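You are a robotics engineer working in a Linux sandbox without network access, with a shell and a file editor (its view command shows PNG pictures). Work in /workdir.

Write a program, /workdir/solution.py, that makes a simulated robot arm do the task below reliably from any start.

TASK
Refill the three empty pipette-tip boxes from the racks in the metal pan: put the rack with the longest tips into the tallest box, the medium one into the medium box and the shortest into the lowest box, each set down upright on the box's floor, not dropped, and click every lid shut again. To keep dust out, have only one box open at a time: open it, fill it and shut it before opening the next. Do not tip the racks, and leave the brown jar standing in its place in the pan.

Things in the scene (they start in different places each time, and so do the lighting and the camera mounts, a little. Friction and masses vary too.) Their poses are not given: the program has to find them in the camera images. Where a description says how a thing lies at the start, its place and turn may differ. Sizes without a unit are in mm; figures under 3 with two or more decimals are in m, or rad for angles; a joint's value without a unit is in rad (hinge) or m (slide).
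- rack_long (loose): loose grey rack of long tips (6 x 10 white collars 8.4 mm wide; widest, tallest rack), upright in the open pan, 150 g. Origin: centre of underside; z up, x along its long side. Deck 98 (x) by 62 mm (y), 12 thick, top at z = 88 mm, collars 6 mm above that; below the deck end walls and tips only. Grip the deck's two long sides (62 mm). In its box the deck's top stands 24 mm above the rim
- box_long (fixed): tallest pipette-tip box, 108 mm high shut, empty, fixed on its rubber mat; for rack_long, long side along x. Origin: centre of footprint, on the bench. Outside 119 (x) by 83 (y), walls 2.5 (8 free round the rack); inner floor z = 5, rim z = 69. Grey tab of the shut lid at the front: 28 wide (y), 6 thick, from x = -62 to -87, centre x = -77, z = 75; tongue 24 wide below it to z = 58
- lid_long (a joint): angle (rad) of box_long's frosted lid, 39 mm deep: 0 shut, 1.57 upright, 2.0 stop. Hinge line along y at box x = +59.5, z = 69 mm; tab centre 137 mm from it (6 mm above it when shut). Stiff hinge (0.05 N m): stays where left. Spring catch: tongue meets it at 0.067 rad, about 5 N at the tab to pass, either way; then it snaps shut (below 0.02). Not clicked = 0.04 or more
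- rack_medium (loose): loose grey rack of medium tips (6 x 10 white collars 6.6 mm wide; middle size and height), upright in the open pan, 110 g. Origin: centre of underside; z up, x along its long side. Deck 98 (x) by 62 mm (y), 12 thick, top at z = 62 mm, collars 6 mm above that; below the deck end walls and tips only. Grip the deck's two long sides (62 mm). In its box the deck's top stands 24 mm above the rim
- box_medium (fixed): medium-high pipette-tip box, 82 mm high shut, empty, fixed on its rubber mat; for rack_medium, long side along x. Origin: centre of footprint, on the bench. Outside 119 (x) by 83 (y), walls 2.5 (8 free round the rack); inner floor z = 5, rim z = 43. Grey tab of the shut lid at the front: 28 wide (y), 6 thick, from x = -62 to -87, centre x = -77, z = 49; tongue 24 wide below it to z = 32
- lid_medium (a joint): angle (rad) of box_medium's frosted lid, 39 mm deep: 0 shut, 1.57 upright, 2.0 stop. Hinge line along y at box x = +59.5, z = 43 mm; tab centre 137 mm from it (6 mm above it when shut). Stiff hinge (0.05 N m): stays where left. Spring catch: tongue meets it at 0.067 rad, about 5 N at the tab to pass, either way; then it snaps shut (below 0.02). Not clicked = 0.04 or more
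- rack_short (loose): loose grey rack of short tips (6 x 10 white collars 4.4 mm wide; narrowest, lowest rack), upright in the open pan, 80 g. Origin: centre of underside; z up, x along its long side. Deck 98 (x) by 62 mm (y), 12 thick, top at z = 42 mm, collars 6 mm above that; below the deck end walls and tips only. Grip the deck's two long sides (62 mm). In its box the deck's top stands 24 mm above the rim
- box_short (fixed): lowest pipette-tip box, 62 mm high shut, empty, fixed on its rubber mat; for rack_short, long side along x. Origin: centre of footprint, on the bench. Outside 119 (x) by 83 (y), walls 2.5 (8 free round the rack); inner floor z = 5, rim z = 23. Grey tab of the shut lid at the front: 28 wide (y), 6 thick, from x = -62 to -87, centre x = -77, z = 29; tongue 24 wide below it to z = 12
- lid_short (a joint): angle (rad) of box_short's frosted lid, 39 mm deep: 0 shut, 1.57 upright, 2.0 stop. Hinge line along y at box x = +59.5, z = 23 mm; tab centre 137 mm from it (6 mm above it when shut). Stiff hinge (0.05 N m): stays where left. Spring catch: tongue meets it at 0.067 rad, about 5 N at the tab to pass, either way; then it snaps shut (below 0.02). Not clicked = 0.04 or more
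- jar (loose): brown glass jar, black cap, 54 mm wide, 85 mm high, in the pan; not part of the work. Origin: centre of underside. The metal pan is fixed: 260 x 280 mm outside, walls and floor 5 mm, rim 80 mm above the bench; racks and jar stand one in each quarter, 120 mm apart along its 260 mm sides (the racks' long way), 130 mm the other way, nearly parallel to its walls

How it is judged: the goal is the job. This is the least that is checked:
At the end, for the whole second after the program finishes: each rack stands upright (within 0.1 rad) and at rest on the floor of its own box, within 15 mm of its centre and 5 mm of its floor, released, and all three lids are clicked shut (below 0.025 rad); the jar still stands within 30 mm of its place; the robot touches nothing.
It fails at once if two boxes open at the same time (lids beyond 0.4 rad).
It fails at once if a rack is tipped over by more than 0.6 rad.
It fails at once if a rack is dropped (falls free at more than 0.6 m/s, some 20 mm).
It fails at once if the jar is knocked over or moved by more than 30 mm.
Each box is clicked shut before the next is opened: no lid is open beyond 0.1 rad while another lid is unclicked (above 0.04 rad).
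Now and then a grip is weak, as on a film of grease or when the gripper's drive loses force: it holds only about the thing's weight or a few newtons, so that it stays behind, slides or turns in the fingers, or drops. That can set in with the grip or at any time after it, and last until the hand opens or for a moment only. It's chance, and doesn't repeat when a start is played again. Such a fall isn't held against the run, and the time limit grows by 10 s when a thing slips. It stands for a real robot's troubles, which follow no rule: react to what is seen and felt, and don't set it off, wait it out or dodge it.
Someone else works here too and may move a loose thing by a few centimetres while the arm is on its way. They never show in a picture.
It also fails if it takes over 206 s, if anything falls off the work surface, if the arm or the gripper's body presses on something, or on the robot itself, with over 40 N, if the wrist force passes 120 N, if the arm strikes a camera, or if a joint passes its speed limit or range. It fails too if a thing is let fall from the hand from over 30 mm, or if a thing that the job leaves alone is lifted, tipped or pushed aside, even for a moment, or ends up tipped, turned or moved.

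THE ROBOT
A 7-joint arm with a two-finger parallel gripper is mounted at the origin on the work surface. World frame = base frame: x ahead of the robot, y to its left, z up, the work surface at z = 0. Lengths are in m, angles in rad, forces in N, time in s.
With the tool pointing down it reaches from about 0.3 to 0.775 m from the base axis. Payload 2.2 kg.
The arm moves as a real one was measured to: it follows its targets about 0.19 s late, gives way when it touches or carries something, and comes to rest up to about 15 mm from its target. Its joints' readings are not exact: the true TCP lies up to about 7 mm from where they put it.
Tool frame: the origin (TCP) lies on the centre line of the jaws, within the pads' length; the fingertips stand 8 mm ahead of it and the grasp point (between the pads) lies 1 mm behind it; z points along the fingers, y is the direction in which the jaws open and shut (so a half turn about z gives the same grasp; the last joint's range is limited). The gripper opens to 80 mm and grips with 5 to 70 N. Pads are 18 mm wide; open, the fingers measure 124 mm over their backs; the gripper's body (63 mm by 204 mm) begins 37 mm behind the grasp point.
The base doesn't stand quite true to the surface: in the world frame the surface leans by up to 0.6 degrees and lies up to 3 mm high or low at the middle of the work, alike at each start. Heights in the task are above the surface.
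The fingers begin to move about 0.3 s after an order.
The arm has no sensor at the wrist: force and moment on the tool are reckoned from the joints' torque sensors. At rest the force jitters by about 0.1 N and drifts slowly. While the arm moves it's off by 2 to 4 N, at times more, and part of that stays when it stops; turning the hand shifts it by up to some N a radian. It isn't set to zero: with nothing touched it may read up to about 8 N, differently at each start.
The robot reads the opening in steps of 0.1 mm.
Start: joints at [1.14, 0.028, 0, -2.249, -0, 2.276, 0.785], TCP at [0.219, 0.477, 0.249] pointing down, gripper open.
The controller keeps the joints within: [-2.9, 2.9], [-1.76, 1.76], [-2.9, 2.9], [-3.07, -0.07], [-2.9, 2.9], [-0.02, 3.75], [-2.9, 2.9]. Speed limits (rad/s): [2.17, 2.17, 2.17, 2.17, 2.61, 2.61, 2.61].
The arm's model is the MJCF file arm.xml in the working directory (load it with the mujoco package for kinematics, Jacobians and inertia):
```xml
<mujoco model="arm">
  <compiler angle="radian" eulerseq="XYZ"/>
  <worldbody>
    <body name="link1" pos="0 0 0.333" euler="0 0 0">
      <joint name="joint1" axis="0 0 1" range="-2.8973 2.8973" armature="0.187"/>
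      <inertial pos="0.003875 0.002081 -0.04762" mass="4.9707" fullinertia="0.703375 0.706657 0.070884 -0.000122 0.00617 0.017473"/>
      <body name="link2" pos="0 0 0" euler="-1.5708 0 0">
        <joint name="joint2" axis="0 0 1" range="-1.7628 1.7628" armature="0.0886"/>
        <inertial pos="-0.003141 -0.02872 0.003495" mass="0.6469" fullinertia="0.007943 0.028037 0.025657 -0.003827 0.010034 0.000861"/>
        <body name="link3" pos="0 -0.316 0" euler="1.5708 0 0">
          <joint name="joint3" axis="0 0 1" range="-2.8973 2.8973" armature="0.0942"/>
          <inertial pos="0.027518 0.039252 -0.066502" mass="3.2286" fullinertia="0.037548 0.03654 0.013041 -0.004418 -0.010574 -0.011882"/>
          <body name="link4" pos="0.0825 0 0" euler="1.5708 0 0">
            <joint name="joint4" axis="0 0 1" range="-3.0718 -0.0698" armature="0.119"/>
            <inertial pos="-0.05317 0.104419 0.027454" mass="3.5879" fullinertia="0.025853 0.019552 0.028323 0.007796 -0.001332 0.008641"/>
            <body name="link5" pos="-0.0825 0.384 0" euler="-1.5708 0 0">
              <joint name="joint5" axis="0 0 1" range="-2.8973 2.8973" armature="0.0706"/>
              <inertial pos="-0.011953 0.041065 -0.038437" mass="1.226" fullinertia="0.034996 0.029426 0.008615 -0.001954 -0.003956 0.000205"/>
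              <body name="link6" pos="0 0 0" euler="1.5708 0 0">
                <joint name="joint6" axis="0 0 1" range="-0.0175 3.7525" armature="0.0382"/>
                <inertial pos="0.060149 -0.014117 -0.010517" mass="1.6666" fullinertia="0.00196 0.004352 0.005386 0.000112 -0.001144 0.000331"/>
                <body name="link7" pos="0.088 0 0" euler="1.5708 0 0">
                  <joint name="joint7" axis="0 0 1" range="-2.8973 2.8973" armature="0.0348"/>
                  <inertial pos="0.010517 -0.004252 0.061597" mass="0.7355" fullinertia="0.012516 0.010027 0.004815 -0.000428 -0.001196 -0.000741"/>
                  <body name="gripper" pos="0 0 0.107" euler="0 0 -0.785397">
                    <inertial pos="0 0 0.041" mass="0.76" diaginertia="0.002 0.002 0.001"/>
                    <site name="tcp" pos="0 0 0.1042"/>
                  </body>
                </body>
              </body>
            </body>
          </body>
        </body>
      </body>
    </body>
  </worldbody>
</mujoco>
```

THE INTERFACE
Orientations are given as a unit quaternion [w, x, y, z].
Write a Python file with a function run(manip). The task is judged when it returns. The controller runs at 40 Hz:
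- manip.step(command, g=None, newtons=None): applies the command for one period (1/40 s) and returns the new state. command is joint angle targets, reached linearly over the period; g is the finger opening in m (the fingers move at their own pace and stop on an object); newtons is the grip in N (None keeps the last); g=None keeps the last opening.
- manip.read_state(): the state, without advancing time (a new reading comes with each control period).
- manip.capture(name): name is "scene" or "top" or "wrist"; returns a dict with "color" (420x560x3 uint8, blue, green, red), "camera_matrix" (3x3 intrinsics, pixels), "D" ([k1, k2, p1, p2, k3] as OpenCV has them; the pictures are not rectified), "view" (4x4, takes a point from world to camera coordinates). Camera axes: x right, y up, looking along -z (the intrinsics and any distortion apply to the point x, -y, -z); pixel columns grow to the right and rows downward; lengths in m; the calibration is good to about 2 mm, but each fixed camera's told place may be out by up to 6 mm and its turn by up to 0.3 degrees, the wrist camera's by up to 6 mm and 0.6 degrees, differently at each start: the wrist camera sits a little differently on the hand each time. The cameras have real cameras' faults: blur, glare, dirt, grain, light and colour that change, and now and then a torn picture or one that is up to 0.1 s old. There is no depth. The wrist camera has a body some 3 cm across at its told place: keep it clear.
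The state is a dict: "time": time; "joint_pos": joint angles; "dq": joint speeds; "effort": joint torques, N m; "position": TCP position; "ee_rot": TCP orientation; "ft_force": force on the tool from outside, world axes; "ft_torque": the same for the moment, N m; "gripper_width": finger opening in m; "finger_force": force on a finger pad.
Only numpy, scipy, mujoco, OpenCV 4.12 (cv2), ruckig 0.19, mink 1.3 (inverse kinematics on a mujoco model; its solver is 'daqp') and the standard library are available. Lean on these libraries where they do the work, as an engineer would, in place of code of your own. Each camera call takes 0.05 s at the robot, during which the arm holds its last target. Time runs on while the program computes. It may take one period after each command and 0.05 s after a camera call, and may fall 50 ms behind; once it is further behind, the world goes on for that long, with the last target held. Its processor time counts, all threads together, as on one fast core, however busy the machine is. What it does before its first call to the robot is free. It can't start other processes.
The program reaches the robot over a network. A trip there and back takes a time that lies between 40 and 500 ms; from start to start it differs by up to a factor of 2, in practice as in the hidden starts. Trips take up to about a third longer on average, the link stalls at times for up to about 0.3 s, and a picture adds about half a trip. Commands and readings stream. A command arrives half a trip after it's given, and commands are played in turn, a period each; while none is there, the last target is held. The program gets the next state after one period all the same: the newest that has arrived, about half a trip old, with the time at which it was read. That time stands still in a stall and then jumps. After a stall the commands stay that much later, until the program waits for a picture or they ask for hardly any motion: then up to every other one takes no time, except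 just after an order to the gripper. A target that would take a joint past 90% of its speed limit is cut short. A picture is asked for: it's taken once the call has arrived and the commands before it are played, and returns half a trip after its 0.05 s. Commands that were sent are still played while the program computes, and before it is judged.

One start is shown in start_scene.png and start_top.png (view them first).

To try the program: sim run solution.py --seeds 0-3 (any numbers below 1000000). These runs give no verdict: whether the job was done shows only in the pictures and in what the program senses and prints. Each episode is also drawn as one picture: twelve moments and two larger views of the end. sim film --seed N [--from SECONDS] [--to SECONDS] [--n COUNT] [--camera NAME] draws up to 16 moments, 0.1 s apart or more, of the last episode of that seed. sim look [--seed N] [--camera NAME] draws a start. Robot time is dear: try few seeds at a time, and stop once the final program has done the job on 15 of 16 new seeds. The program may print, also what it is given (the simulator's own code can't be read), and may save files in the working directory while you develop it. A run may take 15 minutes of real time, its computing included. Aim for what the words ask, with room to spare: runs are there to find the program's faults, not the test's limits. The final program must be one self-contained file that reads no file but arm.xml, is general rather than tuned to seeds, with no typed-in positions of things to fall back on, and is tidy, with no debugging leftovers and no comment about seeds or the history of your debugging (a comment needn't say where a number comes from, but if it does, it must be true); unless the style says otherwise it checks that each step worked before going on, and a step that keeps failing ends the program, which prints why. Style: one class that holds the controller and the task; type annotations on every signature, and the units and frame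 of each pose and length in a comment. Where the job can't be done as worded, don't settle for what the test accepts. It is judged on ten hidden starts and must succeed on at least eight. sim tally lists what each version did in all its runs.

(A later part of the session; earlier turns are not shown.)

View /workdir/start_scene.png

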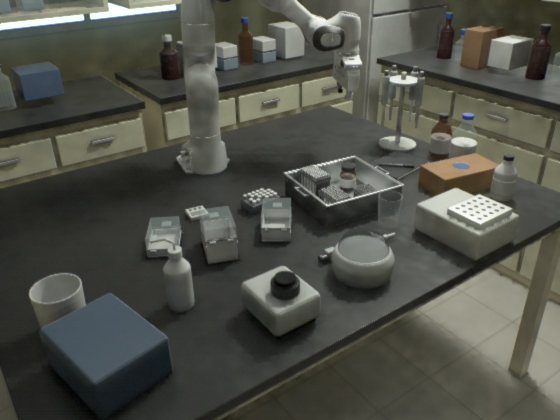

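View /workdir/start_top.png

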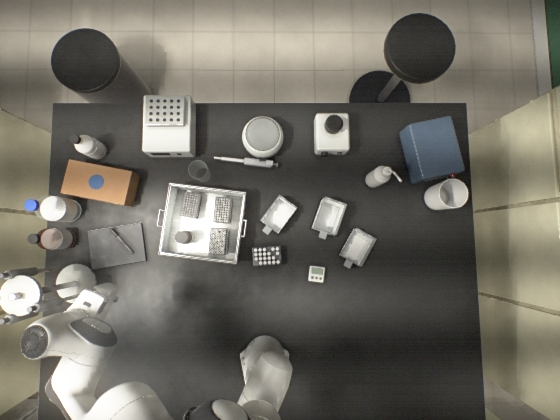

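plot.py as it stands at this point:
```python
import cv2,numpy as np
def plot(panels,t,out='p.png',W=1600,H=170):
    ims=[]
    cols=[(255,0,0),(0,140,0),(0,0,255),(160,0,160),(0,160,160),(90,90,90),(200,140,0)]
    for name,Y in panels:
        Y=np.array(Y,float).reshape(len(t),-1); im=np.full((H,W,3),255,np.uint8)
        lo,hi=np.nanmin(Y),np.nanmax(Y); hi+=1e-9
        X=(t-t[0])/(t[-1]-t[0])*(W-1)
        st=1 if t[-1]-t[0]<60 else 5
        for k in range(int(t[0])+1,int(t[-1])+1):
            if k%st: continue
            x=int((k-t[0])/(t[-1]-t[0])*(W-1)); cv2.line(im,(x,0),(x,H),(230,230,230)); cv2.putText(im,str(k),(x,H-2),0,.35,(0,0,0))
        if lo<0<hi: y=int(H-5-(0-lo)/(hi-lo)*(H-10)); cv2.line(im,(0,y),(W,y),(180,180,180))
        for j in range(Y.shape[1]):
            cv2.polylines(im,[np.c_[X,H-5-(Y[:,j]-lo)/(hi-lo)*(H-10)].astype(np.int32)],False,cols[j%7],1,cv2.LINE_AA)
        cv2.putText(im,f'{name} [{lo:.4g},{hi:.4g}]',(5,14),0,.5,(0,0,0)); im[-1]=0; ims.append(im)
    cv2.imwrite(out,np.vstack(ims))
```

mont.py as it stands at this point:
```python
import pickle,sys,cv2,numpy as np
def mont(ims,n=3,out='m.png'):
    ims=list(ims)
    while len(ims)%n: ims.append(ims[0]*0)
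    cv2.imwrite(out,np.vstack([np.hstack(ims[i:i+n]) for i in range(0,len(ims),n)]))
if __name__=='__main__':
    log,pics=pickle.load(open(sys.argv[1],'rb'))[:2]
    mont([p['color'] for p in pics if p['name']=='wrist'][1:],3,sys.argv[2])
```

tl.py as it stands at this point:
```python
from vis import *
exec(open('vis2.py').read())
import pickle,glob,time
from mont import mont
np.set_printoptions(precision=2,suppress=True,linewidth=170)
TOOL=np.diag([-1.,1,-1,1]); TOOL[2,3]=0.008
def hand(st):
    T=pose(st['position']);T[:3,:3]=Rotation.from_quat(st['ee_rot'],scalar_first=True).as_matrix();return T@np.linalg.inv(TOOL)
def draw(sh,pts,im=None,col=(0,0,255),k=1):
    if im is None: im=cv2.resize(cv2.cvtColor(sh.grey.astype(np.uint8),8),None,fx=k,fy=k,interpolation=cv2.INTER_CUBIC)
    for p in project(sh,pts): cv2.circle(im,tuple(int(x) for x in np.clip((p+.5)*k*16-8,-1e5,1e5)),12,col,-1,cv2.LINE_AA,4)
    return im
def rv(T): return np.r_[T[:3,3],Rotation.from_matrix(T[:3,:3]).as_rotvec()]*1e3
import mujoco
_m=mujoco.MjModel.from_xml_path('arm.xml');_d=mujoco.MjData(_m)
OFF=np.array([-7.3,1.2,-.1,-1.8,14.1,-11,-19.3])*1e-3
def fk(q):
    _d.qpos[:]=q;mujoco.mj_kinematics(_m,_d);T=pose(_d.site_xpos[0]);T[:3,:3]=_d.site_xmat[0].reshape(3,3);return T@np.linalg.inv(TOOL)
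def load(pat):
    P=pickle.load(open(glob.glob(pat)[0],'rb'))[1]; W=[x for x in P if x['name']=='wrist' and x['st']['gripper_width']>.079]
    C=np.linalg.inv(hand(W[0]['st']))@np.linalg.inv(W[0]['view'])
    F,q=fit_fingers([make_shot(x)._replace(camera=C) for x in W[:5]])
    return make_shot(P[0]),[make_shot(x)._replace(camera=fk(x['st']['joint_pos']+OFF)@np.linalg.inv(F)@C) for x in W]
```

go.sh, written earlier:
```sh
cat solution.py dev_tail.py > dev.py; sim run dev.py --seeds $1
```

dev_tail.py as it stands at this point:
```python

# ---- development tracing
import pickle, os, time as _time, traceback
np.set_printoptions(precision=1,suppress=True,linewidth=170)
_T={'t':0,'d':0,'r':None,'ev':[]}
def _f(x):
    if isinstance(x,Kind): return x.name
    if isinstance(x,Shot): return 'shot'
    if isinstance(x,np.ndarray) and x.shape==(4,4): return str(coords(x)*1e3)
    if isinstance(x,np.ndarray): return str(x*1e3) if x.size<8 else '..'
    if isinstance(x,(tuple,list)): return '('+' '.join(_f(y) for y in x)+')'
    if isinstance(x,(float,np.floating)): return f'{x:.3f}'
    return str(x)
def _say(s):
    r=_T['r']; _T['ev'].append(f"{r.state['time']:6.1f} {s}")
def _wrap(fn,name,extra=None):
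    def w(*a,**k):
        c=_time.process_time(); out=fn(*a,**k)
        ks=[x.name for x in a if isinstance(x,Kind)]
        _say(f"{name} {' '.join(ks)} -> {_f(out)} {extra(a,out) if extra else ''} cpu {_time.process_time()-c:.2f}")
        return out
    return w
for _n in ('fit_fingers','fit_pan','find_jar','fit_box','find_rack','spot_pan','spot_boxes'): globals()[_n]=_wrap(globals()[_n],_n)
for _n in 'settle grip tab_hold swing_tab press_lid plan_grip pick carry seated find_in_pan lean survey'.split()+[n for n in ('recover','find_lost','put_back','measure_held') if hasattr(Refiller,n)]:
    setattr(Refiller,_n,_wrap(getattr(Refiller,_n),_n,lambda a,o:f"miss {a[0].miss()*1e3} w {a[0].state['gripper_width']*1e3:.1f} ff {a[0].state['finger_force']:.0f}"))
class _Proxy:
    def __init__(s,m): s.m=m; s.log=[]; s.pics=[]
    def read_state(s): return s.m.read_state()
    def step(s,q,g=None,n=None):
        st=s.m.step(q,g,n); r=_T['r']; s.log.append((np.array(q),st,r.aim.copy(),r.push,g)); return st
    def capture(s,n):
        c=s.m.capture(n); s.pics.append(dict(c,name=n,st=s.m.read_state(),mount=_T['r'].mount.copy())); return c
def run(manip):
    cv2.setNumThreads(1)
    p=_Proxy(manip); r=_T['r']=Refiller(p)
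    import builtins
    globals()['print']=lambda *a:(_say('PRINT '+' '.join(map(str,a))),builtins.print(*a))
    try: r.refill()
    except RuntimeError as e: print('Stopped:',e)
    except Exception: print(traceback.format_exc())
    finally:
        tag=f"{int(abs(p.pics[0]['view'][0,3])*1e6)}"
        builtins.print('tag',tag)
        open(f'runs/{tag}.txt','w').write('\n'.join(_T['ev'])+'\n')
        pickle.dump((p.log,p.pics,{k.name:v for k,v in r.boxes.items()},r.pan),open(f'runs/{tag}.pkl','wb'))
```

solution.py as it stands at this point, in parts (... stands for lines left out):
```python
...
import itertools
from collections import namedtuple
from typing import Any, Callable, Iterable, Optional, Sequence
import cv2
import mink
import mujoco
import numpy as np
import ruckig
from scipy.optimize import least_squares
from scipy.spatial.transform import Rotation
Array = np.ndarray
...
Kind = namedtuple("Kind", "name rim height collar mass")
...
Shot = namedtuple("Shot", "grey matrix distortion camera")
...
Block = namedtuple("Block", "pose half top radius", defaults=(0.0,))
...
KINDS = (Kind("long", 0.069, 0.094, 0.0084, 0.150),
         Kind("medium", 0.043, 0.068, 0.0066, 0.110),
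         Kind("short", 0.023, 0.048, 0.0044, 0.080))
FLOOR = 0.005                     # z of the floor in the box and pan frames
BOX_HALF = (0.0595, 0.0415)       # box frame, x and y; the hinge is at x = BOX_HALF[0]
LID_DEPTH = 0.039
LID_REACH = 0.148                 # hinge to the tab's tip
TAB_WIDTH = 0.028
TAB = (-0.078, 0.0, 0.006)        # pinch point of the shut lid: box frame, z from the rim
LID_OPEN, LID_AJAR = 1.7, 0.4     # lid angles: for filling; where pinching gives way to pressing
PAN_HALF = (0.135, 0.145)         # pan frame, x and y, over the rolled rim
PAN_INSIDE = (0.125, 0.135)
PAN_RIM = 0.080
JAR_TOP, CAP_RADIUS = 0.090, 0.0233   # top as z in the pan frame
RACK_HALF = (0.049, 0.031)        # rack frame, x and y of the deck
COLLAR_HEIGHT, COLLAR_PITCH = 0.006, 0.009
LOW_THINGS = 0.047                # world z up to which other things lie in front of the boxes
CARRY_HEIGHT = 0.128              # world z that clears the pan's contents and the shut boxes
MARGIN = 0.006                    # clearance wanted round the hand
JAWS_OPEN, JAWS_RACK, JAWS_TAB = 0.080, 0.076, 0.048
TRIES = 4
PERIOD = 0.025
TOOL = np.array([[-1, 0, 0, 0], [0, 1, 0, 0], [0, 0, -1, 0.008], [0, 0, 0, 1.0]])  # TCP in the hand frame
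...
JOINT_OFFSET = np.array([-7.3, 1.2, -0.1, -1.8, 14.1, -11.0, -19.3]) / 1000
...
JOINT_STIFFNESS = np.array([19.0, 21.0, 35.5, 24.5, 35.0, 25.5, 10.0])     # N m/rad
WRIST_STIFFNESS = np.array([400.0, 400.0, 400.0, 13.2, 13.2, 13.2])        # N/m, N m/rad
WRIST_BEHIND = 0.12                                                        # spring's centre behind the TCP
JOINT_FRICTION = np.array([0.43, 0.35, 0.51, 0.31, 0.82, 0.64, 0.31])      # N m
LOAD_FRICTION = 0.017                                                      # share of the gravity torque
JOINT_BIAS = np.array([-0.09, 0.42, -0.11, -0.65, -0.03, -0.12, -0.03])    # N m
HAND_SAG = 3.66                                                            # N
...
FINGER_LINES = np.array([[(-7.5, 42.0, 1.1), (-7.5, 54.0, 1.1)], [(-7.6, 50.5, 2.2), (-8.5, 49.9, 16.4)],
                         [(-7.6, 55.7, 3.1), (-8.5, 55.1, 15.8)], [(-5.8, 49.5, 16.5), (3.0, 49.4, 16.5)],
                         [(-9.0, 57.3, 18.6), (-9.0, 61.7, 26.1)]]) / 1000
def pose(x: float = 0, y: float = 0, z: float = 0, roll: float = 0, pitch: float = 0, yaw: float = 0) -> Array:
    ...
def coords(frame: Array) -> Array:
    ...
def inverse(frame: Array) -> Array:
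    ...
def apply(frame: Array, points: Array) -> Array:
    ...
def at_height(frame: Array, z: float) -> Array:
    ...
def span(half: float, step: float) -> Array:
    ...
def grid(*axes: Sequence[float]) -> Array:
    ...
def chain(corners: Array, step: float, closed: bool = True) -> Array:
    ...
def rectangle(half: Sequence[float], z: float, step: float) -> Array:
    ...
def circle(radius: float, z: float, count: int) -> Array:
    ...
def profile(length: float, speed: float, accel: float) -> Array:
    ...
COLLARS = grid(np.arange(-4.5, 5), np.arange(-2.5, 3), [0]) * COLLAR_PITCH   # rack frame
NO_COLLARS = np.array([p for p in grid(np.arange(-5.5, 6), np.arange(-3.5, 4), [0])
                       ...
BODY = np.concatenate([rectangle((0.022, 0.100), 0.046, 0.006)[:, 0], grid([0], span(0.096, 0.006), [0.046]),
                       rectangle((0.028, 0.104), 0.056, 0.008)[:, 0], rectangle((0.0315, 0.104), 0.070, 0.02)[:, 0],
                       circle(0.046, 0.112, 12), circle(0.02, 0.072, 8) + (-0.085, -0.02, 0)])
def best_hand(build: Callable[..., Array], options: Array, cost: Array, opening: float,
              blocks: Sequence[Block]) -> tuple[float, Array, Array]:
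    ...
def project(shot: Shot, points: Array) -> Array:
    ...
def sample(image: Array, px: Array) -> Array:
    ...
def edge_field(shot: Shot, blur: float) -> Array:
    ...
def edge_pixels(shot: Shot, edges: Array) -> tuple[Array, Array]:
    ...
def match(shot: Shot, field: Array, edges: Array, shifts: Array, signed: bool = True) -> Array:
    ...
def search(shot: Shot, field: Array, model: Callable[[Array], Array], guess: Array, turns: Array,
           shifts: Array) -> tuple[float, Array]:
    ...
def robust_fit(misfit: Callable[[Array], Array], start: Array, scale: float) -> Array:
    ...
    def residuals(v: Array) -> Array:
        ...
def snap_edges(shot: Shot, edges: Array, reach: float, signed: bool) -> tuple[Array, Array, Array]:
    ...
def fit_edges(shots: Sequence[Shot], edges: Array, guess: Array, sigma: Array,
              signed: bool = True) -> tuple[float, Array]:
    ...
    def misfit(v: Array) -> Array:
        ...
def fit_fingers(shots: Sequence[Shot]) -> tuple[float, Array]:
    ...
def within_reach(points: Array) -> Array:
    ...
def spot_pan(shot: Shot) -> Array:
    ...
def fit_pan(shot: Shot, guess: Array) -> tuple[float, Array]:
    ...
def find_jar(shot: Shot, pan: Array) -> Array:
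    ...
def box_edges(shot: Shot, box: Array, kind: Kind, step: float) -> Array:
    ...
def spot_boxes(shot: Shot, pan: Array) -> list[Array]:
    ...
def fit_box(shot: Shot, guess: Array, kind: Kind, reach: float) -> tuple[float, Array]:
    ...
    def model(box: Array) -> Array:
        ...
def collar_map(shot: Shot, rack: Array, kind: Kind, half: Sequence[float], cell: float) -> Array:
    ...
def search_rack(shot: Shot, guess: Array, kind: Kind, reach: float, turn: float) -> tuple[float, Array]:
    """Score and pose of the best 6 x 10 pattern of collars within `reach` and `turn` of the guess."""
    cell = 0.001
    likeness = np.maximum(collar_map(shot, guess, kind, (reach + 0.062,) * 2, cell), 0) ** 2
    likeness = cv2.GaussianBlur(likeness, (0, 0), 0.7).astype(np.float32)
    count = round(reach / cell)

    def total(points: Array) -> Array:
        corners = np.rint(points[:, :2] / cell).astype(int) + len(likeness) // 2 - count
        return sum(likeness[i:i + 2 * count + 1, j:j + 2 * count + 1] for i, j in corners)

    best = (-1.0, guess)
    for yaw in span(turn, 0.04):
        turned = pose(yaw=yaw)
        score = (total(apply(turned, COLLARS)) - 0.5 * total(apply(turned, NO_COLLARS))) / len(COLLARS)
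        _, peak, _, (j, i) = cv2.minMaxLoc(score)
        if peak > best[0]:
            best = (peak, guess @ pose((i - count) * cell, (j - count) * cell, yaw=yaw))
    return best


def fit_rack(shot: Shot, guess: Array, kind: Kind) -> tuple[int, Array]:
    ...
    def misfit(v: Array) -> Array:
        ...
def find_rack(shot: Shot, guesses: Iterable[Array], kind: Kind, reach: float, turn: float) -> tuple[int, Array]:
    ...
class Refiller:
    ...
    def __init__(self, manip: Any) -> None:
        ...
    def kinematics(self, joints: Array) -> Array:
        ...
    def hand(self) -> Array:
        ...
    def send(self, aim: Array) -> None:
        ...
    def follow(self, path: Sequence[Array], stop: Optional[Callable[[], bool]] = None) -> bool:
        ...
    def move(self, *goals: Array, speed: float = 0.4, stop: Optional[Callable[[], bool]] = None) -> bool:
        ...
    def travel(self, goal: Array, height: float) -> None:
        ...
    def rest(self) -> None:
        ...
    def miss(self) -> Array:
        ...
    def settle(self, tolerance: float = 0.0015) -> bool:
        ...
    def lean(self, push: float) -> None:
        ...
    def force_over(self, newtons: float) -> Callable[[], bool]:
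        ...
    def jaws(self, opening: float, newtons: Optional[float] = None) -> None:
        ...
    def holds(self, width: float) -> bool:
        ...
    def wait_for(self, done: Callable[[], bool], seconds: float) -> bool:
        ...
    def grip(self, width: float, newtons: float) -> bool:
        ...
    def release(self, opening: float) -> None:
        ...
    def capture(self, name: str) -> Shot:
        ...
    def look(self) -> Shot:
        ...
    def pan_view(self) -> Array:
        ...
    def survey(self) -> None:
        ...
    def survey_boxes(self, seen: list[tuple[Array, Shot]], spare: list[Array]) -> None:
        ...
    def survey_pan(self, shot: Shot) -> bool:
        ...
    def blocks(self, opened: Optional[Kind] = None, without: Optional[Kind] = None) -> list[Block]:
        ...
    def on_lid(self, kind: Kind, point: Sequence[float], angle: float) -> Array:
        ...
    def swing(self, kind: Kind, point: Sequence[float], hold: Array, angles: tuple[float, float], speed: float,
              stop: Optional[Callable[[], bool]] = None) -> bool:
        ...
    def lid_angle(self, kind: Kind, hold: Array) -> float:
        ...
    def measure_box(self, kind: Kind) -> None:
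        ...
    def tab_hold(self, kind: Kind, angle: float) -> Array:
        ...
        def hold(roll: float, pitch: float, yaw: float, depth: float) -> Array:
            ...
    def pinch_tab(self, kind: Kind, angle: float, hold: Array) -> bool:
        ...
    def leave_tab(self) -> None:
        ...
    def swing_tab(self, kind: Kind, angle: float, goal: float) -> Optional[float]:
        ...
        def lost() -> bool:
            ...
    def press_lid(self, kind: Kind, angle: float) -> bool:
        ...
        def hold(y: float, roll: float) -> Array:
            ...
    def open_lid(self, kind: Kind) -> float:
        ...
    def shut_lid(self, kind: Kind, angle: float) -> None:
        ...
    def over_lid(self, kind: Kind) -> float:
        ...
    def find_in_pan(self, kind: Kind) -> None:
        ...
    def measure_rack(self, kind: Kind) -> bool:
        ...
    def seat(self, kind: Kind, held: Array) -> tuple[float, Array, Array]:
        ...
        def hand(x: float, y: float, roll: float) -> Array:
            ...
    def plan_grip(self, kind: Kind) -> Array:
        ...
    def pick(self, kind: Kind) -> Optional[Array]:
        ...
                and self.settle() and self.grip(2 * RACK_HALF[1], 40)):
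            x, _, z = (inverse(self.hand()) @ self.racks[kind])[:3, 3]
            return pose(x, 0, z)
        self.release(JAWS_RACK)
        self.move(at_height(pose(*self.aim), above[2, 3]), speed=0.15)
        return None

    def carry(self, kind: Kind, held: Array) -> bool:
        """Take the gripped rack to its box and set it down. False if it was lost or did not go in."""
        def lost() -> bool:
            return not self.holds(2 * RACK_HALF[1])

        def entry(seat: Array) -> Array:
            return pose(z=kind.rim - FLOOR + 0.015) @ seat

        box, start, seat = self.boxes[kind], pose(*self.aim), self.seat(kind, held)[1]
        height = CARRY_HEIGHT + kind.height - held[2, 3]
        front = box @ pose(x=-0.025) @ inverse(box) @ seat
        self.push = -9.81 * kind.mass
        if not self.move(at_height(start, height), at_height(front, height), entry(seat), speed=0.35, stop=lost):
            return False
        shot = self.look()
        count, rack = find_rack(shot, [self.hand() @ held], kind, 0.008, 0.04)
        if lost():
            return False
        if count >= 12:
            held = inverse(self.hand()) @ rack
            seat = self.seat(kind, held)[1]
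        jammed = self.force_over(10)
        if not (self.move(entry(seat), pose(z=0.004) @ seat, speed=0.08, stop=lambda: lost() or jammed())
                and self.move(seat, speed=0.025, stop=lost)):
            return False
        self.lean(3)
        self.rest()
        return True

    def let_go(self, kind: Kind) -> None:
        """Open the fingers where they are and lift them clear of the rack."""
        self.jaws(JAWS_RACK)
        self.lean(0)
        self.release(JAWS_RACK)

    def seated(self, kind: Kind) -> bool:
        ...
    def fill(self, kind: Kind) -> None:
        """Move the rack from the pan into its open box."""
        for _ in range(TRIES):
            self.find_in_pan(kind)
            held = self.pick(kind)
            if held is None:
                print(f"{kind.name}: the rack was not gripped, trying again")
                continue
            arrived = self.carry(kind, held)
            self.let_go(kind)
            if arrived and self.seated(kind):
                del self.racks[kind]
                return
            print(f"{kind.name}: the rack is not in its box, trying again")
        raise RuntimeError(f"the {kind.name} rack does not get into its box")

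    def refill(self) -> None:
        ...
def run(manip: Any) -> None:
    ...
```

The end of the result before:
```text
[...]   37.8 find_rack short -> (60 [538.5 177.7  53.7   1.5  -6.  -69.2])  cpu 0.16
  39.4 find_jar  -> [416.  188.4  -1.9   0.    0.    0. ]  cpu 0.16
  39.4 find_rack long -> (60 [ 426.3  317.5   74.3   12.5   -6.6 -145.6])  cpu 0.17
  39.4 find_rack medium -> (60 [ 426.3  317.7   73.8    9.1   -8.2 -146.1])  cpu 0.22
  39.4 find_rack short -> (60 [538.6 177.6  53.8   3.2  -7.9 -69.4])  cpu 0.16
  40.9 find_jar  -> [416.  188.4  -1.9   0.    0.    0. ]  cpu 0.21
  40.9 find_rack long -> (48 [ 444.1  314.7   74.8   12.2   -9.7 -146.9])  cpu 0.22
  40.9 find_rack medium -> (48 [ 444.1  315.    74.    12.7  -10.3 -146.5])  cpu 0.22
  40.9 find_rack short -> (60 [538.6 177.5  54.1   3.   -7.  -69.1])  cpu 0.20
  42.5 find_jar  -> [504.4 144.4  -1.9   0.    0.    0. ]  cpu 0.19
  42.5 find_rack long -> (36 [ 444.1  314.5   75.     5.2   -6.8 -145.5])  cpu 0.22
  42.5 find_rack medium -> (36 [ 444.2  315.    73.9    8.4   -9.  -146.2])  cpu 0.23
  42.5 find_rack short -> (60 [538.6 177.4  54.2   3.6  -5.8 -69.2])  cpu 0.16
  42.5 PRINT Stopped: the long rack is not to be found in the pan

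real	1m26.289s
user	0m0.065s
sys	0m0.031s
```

```bash
cd /workdir; cat > pl.py <<'E'
import sys,pickle,numpy as np,cv2
from plot import plot
from mont import mont
from tl import fk,OFF
import solution as S
log,pics,boxes,pan=pickle.load(open(f'runs/{sys.argv[1]}.pkl','rb'))
t0,t1=map(float,sys.argv[2:4])
L=[l for l in log if t0<=l[1]['time']<=t1]
t=np.array([l[1]['time'] for l in L]);H=np.array([S.coords(fk(l[1]['joint_pos']+OFF)) for l in L]);A=np.array([l[2] for l in L])
g=lambda k:np.array([l[1][k] for l in L])
plot([('x',np.c_[A[:,0],H[:,0]]),('y',np.c_[A[:,1],H[:,1]]),('z',np.c_[A[:,2],H[:,2]]),('rp',H[:,3:5]),('F',g('ft_force')),('w',g('gripper_width')),('ff',g('finger_force'))],t,H=140)
P=[cv2.putText(p['color'].copy(),f"{p['st']['time']:.1f}",(5,25),0,.8,(0,255,255),2) for p in pics if t0<=p['st']['time']<=t1][:12]
if P: mont(P,min(3,len(P)))
E
python pl.py 69304 26 36
```

View /workdir/p.png

View /workdir/m.png

View /workdir/pics/film_10_2.png

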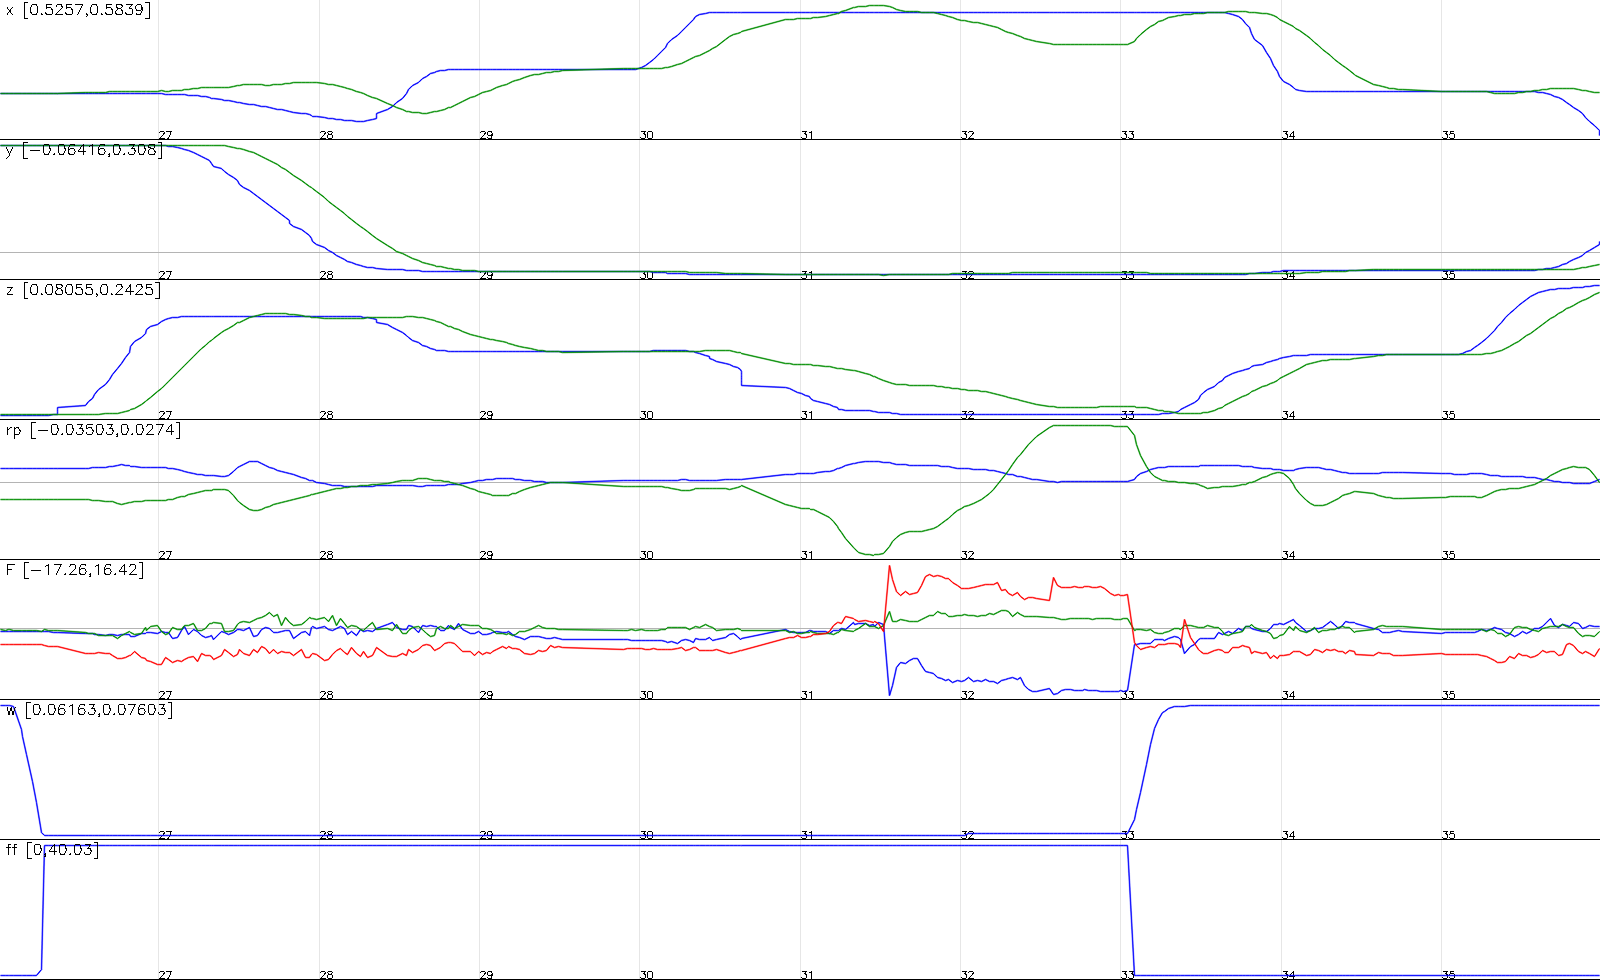

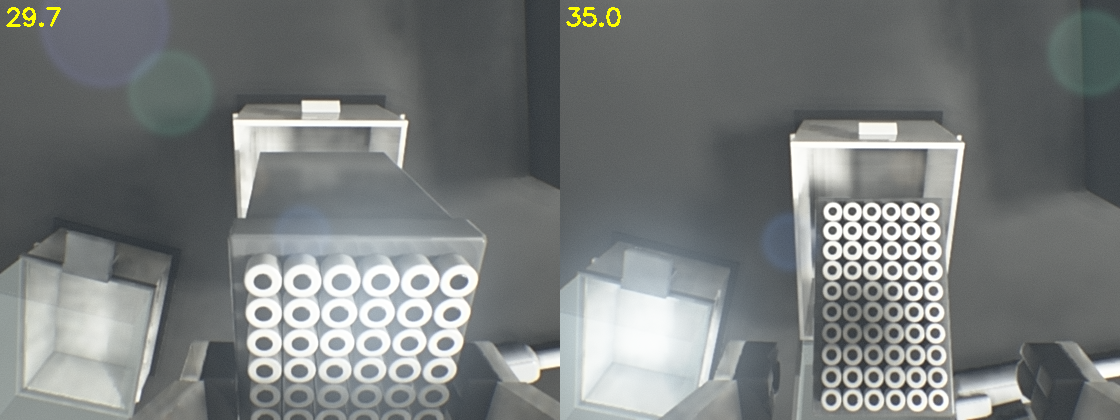

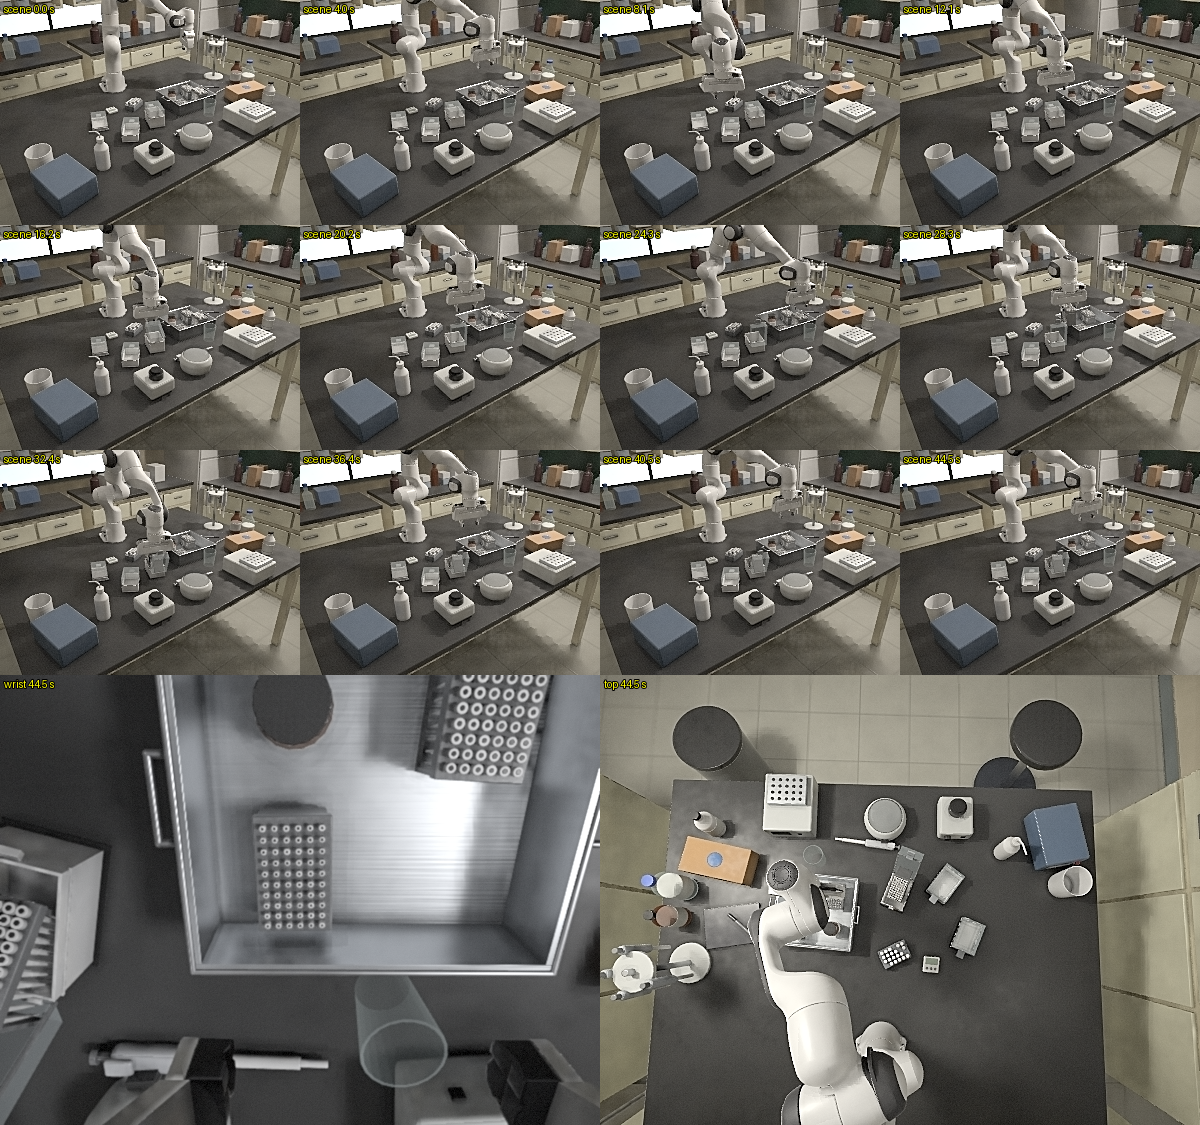

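```bash
cd /workdir; python - <<'E'
s=open('solution.py').read()
s=s.replace('''    likeness = np.maximum(collar_map(shot, guess, kind, (reach + 0.062,) * 2, cell), 0) ** 2
    likeness = cv2.GaussianBlur(likeness, (0, 0), 0.7).astype(np.float32)
''','''    likeness = collar_map(shot, guess, kind, (reach + 0.062,) * 2, cell)
    # A place in plain view without a collar counts against the pattern; one out of the picture does not.
    likeness = np.maximum(likeness, 0) ** 2 - 0.1 * (likeness != 0)
    likeness = cv2.GaussianBlur(likeness, (0, 0), 0.7).astype(np.float32)
''')
a=s.index('    def carry(');b=s.index('    def let_go(')
s=s[:a]+'''    def dropped(self) -> bool:
        return not self.holds(2 * RACK_HALF[1])

    def carry(self, kind: Kind, held: Array) -> bool:
        """Take the gripped rack to just above its box, coming from the side away from the lid."""
        box, start, seat = self.boxes[kind], pose(*self.aim), self.seat(kind, held)[1]
        height = CARRY_HEIGHT + kind.height - held[2, 3]
        front = box @ pose(x=-0.025) @ inverse(box) @ seat
        self.push = -9.81 * kind.mass
        return self.move(at_height(start, height), at_height(front, height), pose(z=kind.rim + 0.01) @ seat,
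                         speed=0.35, stop=self.dropped)

    def set_down(self, kind: Kind, held: Array) -> bool:
        """Lower the rack from above its box until it stands on the floor. False if it slips out or jams."""
        for _ in range(TRIES):
            count, rack = find_rack(self.look(), [self.hand() @ held], kind, 0.008, 0.04)
            if self.dropped():
                return False
            if count >= 12:
                held = inverse(self.hand()) @ rack
            seat = self.seat(kind, held)[1]
            entry, jammed = pose(z=kind.rim + 0.01) @ seat, self.force_over(8)
            if self.move(entry, pose(z=0.005) @ seat, speed=0.06, stop=lambda: self.dropped() or jammed()):
                self.rest()
                if np.linalg.norm(self.miss()) < 0.005 and self.move(seat, speed=0.02, stop=self.dropped):
                    self.lean(3)
                    self.rest()
                    return True
            if self.dropped():
                return False
            print(f"{kind.name}: the rack does not go in, trying again")
            self.move(entry, speed=0.1)
        return False

'''+s[b:]
s=s.replace("arrived = self.carry(kind, held)\n","arrived = self.carry(kind, held) and self.set_down(kind, held)\n")
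open('solution.py','w').write(s)
E
sed -i "s/pick carry seated/pick carry set_down seated/" dev_tail.py
cat > t_h.py <<'E'
import pickle,numpy as np
import solution as S
from tl import fk,OFF
np.set_printoptions(precision=1,suppress=True)
def shot(p):
    import cv2
    q=p['st']['joint_pos'];cam=fk(q+OFF)@np.linalg.inv(fk(q))@np.linalg.inv(p['view'])@p['mount']
    return S.Shot(cv2.cvtColor(p['color'],6).astype(np.float32),p['camera_matrix'],p['D'],cam),fk(q+OFF)
if __name__=='__main__':
  log,pics,boxes,pan=pickle.load(open('runs/69304.pkl','rb'))
  p=[p for p in pics if 29<p['st']['time']<30][0];sh,H=shot(p)
  for dx in (0,.006,-.012):
    n,r=S.find_rack(sh,[H@S.pose(dx,0,.019)],S.KINDS[0],.008,.04);print(n,S.coords(np.linalg.inv(H)@r)*1e3)
E
python t_h.py; cp runs/69304.pkl data/leaning.pk; rm runs/*; sh go.sh 2-3; tail -n 200 runs/*.txt | grep -v -e fit_box -e spot_
```

```text
30 [-0.7 -0.3 18.6 -2.7  1.1  0.1]
30 [-0.7 -0.3 18.6 -2.7  1.1  0.1]
30 [-0.7 -0.3 18.6 -2.7  1.1  0. ]
seed 2: ran (125.44 s, 2.45 s of it while the program computed)
  peaks (forces smoothed over 0.04 s; joint_speed as a share of its limit): {'wrist_N': 33.16, 'joint_speed': 0.61}
  printed:
    long: box filled and shut at 46 s
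    medium: box filled and shut at 84 s
    short: box filled and shut at 123 s
    tag 69304
seed 3: ran (58.04 s, 1.18 s of it while the program computed)
  peaks (forces smoothed over 0.04 s; joint_speed as a share of its limit): {'wrist_N': 18.22, 'joint_speed': 0.61}
  printed:
    long: the lid is not shut yet, trying again
    long: the lid is not shut yet, trying again
    long: the lid is not shut yet, trying again
    long: the lid is not shut yet, trying again
    Stopped: the long box's lid does not click shut
    tag 47463
seed 2 drawn, picture: /workdir/pics/film_12_2.png
seed 3 drawn, picture: /workdir/pics/film_12_3.png
2 run
==> runs/47463.txt <==
   9.2 fit_fingers  -> (0.669 [-1.3 -1.7  1.8 -1.7  0.3  0.9])  cpu 0.72
   9.2 fit_pan  -> (0.679 [478.4 239.9  -1.7   0.    0.   10.8])  cpu 0.12
   9.2 find_jar  -> [489.3 348.1  -1.7   0.    0.    0. ]  cpu 0.06
   9.2 survey  -> None miss [ 0.7  1.1 -0.8] w 80.5 ff 0 cpu 4.10
  12.1 tab_hold long -> [ 0.  0. -6.  0.  0.  0.] miss [-0.1  1.3  0. ] w 80.5 ff 0 cpu 0.00
  14.8 settle  -> True miss [0.4 0.  0.7] w 48.0 ff 0 cpu 0.08
  15.5 grip  -> True miss [ 0.3 -0.3  0.7] w 27.8 ff 18 cpu 0.05
  19.6 swing_tab long -> 1.682 miss [ -0.5   0.4 -19.1] w 48.0 ff 0 cpu 0.69
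  22.3 find_jar  -> [501.3 348.2  -1.7   0.    0.    0. ]  cpu 0.08
  22.3 find_rack long -> (60 [413.6 305.3  99.1   4.3 -13.3 -46.8])  cpu 0.23
  22.3 find_rack medium -> (60 [412.2 173.5  73.1  -3.4 -14.9  10.4])  cpu 0.17
  22.3 find_rack short -> (60 [534.  177.   54.5   1.7 -12.5  81.4])  cpu 0.17
  22.3 find_in_pan long -> None miss [ 0.7  0.6 -0.9] w 76.0 ff 0 cpu 0.92
  24.1 find_rack long -> (60 [412.8 305.8  99.4   1.1 -10.3 -45.7])  cpu 0.16
  24.1 plan_grip long -> [413.  305.8  79.4   1.1 -10.3 -45.7] miss [-0.8 -1.  -1.1] w 76.0 ff 0 cpu 0.00
  25.8 settle  -> True miss [-0.2 -0.8  0. ] w 76.0 ff 0 cpu 0.05
  26.4 grip  -> True miss [ 0.4 -0.4  0.3] w 61.8 ff 40 cpu 0.06
  26.4 pick long -> [-0.4  0.  19.7  0.   0.   0. ] miss [ 0.4 -0.4  0.3] w 61.8 ff 40 cpu 0.52
  29.4 carry long -> True miss [-13.8   5.2  20.9] w 61.6 ff 40 cpu 0.31
  30.2 find_rack long -> (30 [ 568.2 -206.8  178.7   -5.7   -0.3 -480.4])  cpu 0.12
  32.8 lean  -> None miss [-0.4  1.3  2.7] w 61.6 ff 40 cpu 0.01
  33.3 set_down long -> True miss [-1.2  1.7 -0.1] w 61.6 ff 40 cpu 0.47
  33.4 lean  -> None miss [-1.2  1.7 -0.1] w 61.6 ff 40 cpu 0.01
  35.5 find_rack long -> (60 [ 567.  -205.9  100.4    1.7  -11.6 -476.5])  cpu 0.13
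  35.5 seated long -> True miss [-1.3  0.4  1.3] w 76.0 ff 0 cpu 0.28
  35.5 tab_hold long -> [ 0.  0. -6.  0.  0.  0.] miss [-1.3  0.4  1.3] w 76.0 ff 0 cpu 0.00
  38.3 settle  -> True miss [-0.8  1.1  0.6] w 48.0 ff 0 cpu 0.05
  38.9 grip  -> True miss [-0.8  0.6  0.1] w 27.8 ff 18 cpu 0.05
  42.4 swing_tab long -> 0.435 miss [ -0.    0.4 -21. ] w 48.0 ff 0 cpu 0.66
  45.1 lean  -> None miss [ 1.6 -1.3  4.7] w 0.4 ff 3 cpu 0.04
  46.0 lean  -> None miss [ 1.2 -1.1  3.5] w 0.4 ff 7 cpu 0.04
  46.6 press_lid long -> False miss [  0.   -0.2 -15.8] w 0.4 ff 0 cpu 0.41
  46.6 PRINT long: the lid is not shut yet, trying again
  48.5 lean  -> None miss [ 0.9 -0.8  3.8] w 0.4 ff 4 cpu 0.05
  49.4 lean  -> None miss [ 0.8 -0.8  3.5] w 0.4 ff 7 cpu 0.04
  49.9 press_lid long -> False miss [ -0.1  -0.2 -16.3] w 0.4 ff 0 cpu 0.35
  49.9 PRINT long: the lid is not shut yet, trying again
  51.8 lean  -> None miss [ 0.9 -0.8  3.8] w 0.4 ff 4 cpu 0.04
  52.7 lean  -> None miss [ 0.8 -0.8  3.5] w 0.4 ff 7 cpu 0.04
  53.2 press_lid long -> False miss [ -0.   -0.2 -16.7] w 0.4 ff 0 cpu 0.34
  53.2 PRINT long: the lid is not shut yet, trying again
  55.2 lean  -> None miss [ 0.9 -0.8  3.8] w 0.4 ff 4 cpu 0.04
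  56.1 lean  -> None miss [ 0.8 -0.8  3.5] w 0.4 ff 7 cpu 0.04
  56.6 press_lid long -> False miss [ -0.1  -0.2 -16.3] w 0.4 ff 0 cpu 0.34
  56.6 PRINT long: the lid is not shut yet, trying again
  56.6 PRINT Stopped: the long box's lid does not click shut

==> runs/69304.txt <==
   9.3 fit_fingers  -> (0.689 [ 4.2 -1.3 -0.6  4.2 -0.1 -5.3])  cpu 0.59
   9.3 fit_pan  -> (0.614 [483.3 246.9  -2.    0.    0.  -88.3])  cpu 0.12
   9.3 find_jar  -> [415.9 188.6  -2.    0.    0.    0. ]  cpu 0.06
   9.3 survey  -> None miss [-0.3  1.4  1. ] w 80.5 ff 0 cpu 3.57
  12.1 tab_hold long -> [ 0.  0. -6.  0.  0.  0.] miss [-0.   0.6 -0.3] w 80.5 ff 0 cpu 0.00
  14.4 settle  -> True miss [-0.8  1.  -0.1] w 48.0 ff 0 cpu 0.06
  15.1 grip  -> True miss [-0.1  0.7  0.1] w 27.8 ff 18 cpu 0.07
  19.1 swing_tab long -> 1.684 miss [ -0.2   0.7 -21.4] w 48.0 ff 0 cpu 0.75
  21.7 find_jar  -> [415.9 188.6  -2.    0.    0.    0. ]  cpu 0.33
  21.7 find_rack long -> (60 [ 544.   307.2  100.5    6.3   -7.5 -159.5])  cpu 0.30
  21.7 find_rack medium -> (60 [ 426.1  317.9   73.6   10.4   -6.1 -144.4])  cpu 0.27
  21.7 find_rack short -> (60 [538.5 177.9  53.6   3.5  -8.1 -68.1])  cpu 0.17
  21.7 find_in_pan long -> None miss [ 2.9  1.5 -1.4] w 76.0 ff 0 cpu 1.30
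  23.7 find_rack long -> (60 [ 543.9  307.2  100.6    5.2   -6.  -160.1])  cpu 0.15
  23.7 plan_grip long -> [ 544.   307.3   80.6    5.2   -6.  -160.1] miss [ 1.6  0.3 -0.8] w 76.0 ff 0 cpu 0.00
  25.6 settle  -> True miss [-0.3 -0.9  0.4] w 76.0 ff 0 cpu 0.05
  26.1 grip  -> True miss [ 0.4 -0.5  0.8] w 61.8 ff 40 cpu 0.06
  26.1 pick long -> [-0.4  0.  19.2  0.   0.   0. ] miss [ 0.4 -0.5  0.8] w 61.8 ff 40 cpu 0.54
  28.7 carry long -> True miss [-17.1   9.9  31.8] w 61.6 ff 40 cpu 0.27
  29.6 find_rack long -> (30 [ 546.3  -50.5  178.3   -2.4   -0.6 -361.2])  cpu 0.19
  32.5 lean  -> None miss [-0.4  0.6  3.3] w 61.6 ff 40 cpu 0.01
  32.9 set_down long -> True miss [-1.5  0.7 -0.5] w 61.6 ff 40 cpu 0.58
  33.0 lean  -> None miss [-1.5  0.7 -0.5] w 61.6 ff 40 cpu 0.01
  35.3 find_rack long -> (60 [ 561.4  -56.4  100.1    5.1   -8.6 -363.4])  cpu 0.12
  35.3 seated long -> True miss [-1.   0.2  1. ] w 76.0 ff 0 cpu 0.27
  35.3 tab_hold long -> [ 0.  0. -6.  0.  0.  0.] miss [-1.   0.2  1. ] w 76.0 ff 0 cpu 0.00
  37.9 settle  -> True miss [-0.8  0.8  0.2] w 48.0 ff 0 cpu 0.05
  38.6 grip  -> True miss [-0.8  0.1 -0.1] w 27.8 ff 18 cpu 0.07
  42.1 swing_tab long -> 0.431 miss [  0.3   0.3 -20.1] w 48.0 ff 0 cpu 0.66
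  44.9 lean  -> None miss [ 2.  -1.4  5. ] w 0.4 ff 3 cpu 0.04
  45.8 lean  -> None miss [-2.  -0.2 -1.8] w 0.4 ff 7 cpu 0.04
  46.3 press_lid long -> True miss [ -1.    0.  -21.8] w 0.4 ff 0 cpu 0.44
  46.3 PRINT long: box filled and shut at 46 s
  48.3 tab_hold medium -> [   0.1    0.8   -4.4  180.     0.  -100. ] miss [ 0.   0.9 -0. ] w 0.4 ff 0 cpu 0.32
  51.2 settle  -> True miss [-0.3  0.5  0.2] w 48.0 ff 0 cpu 0.09
  51.9 grip  -> True miss [-0.2  0.2 -0.2] w 28.5 ff 18 cpu 0.07
  55.9 swing_tab medium -> 1.680 miss [  0.4   1.9 -24. ] w 48.0 ff 0 cpu 1.11
  58.9 find_jar  -> [415.9 188.6  -2.    0.    0.    0. ]  cpu 0.10
  58.9 find_rack medium -> (60 [ 426.1  317.9   73.6    9.7   -5.8 -144.3])  cpu 0.26
  58.9 find_rack short -> (60 [538.5 178.   53.7   1.7  -6.6 -68. ])  cpu 0.24
  58.9 find_in_pan medium -> None miss [-0.  -0.1  0. ] w 76.0 ff 0 cpu 0.85
  60.7 find_rack medium -> (60 [ 425.7  318.2   73.4    6.4   -7.6 -143.8])  cpu 0.16
  60.7 plan_grip medium -> [ 425.9  318.3   53.4    6.4   -7.6 -143.8] miss [-1.8 -1.7 -1.4] w 76.0 ff 0 cpu 0.00
  62.5 settle  -> True miss [-0.3 -1.   0.3] w 76.0 ff 0 cpu 0.05
  63.2 grip  -> True miss [ 0.4 -0.5  0.5] w 61.6 ff 40 cpu 0.07
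  63.2 pick medium -> [-0.4  0.  19.5  0.   0.   0. ] miss [ 0.4 -0.5  0.5] w 61.6 ff 40 cpu 0.56
  66.4 carry medium -> True miss [-11.1   5.7  28.9] w 61.6 ff 40 cpu 0.34
  67.3 find_rack medium -> (30 [ 583.  -228.9  127.6   -1.1   -2.9 -639.9])  cpu 0.13
  69.6 lean  -> None miss [-0.2  1.7  3. ] w 61.6 ff 40 cpu 0.01
  70.0 set_down medium -> True miss [-1.1  2.  -0.5] w 61.6 ff 40 cpu 0.44
  70.2 lean  -> None miss [-1.1  2.  -0.5] w 61.6 ff 40 cpu 0.01
  72.3 find_rack medium -> (60 [ 595.5 -238.5   74.5    6.4   -7.6 -644. ])  cpu 0.11
  72.3 seated medium -> True miss [-1.4  1.1  1.8] w 76.0 ff 0 cpu 0.26
  72.3 tab_hold medium -> [ 0.  0. -6.  0.  0.  0.] miss [-1.4  1.1  1.8] w 76.0 ff 0 cpu 0.00
  76.0 settle  -> True miss [-0.6  0.4 -2.1] w 48.0 ff 0 cpu 0.15
  76.7 grip  -> True miss [-0.8  0.  -1.3] w 27.8 ff 18 cpu 0.07
  80.2 swing_tab medium -> 0.432 miss [  0.3   0.5 -23.7] w 48.0 ff 0 cpu 0.84
  82.9 lean  -> None miss [ 1.2 -1.5  4.5] w 0.4 ff 3 cpu 0.04
  83.8 lean  -> None miss [-1.9  0.6 -2.1] w 0.4 ff 6 cpu 0.03
  84.3 press_lid medium -> True miss [ -0.2   0.2 -20.4] w 0.4 ff 0 cpu 0.45
  84.3 PRINT medium: box filled and shut at 84 s
  86.5 tab_hold short -> [ 0.  0. -6.  0.  0.  0.] miss [-0.2  1.5  1.1] w 0.4 ff 0 cpu 0.00
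  89.3 settle  -> True miss [0.6 0.1 0.7] w 48.0 ff 0 cpu 0.10
  90.0 grip  -> True miss [ 0.6 -0.1  0.6] w 27.8 ff 18 cpu 0.07
  94.0 swing_tab short -> 1.686 miss [  0.6   1.  -20.7] w 48.0 ff 0 cpu 0.83
  97.1 find_jar  -> [415.9 188.6  -2.    0.    0.    0. ]  cpu 0.23
  97.1 find_rack short -> (60 [538.4 178.   53.9   1.2  -5.7 -68.7])  cpu 0.22
  97.1 find_in_pan short -> None miss [ 0.3  0.1 -0.4] w 76.0 ff 0 cpu 0.74
  99.2 find_rack short -> (60 [538.3 177.4  54.1   6.1  -6.9 -67.3])  cpu 0.12
  99.2 plan_grip short -> [538.4 177.5  37.1 -23.9  -6.9 -67.3] miss [ 0.7  0.1 -0.5] w 76.0 ff 0 cpu 0.03
 101.1 settle  -> True miss [-0.8 -0.5  0.2] w 76.0 ff 0 cpu 0.06
 101.7 grip  -> True miss [-0.1 -0.3  0.5] w 61.6 ff 40 cpu 0.06
 101.7 pick short -> [ 0.1  0.  16.5  0.   0.   0. ] miss [-0.1 -0.3  0.5] w 61.6 ff 40 cpu 0.56
 104.9 carry short -> True miss [-10.4   5.1  37. ] w 61.6 ff 40 cpu 0.31
 105.8 find_rack short -> (30 [ 383.7 -319.8   85.3   24.8    1.8 -386. ])  cpu 0.13
 107.7 lean  -> None miss [-0.3  1.7  3.1] w 61.6 ff 40 cpu 0.01
 108.2 set_down short -> True miss [-1.4  2.5 -0.8] w 61.6 ff 40 cpu 0.42
 108.3 lean  -> None miss [-1.4  2.5 -0.8] w 61.6 ff 40 cpu 0.01
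 110.4 find_rack short -> (60 [ 400.3 -324.9   52.6    5.5   -8.5 -385.4])  cpu 0.13
 110.4 seated short -> True miss [-0.1  2.4  1.2] w 76.0 ff 0 cpu 0.27
 110.4 tab_hold short -> [ 0.  0. -6.  0.  0.  0.] miss [-0.1  2.4  1.2] w 76.0 ff 0 cpu 0.00
 114.2 settle  -> True miss [ 0.2  0.5 -1.4] w 48.0 ff 0 cpu 0.13
 114.9 grip  -> True miss [-0.1 -0.2 -1. ] w 27.8 ff 18 cpu 0.05
 118.7 swing_tab short -> 0.434 miss [  0.8   0.4 -21.9] w 48.0 ff 0 cpu 0.76
 121.4 lean  -> None miss [2.5 1.4 4.6] w 0.4 ff 4 cpu 0.04
 122.2 lean  -> None miss [-1.1  3.6 -1.8] w 0.4 ff 6 cpu 0.04
 122.8 press_lid short -> True miss [  0.6   1.6 -17.9] w 0.4 ff 0 cpu 0.42
 122.8 PRINT short: box filled and shut at 123 s
```

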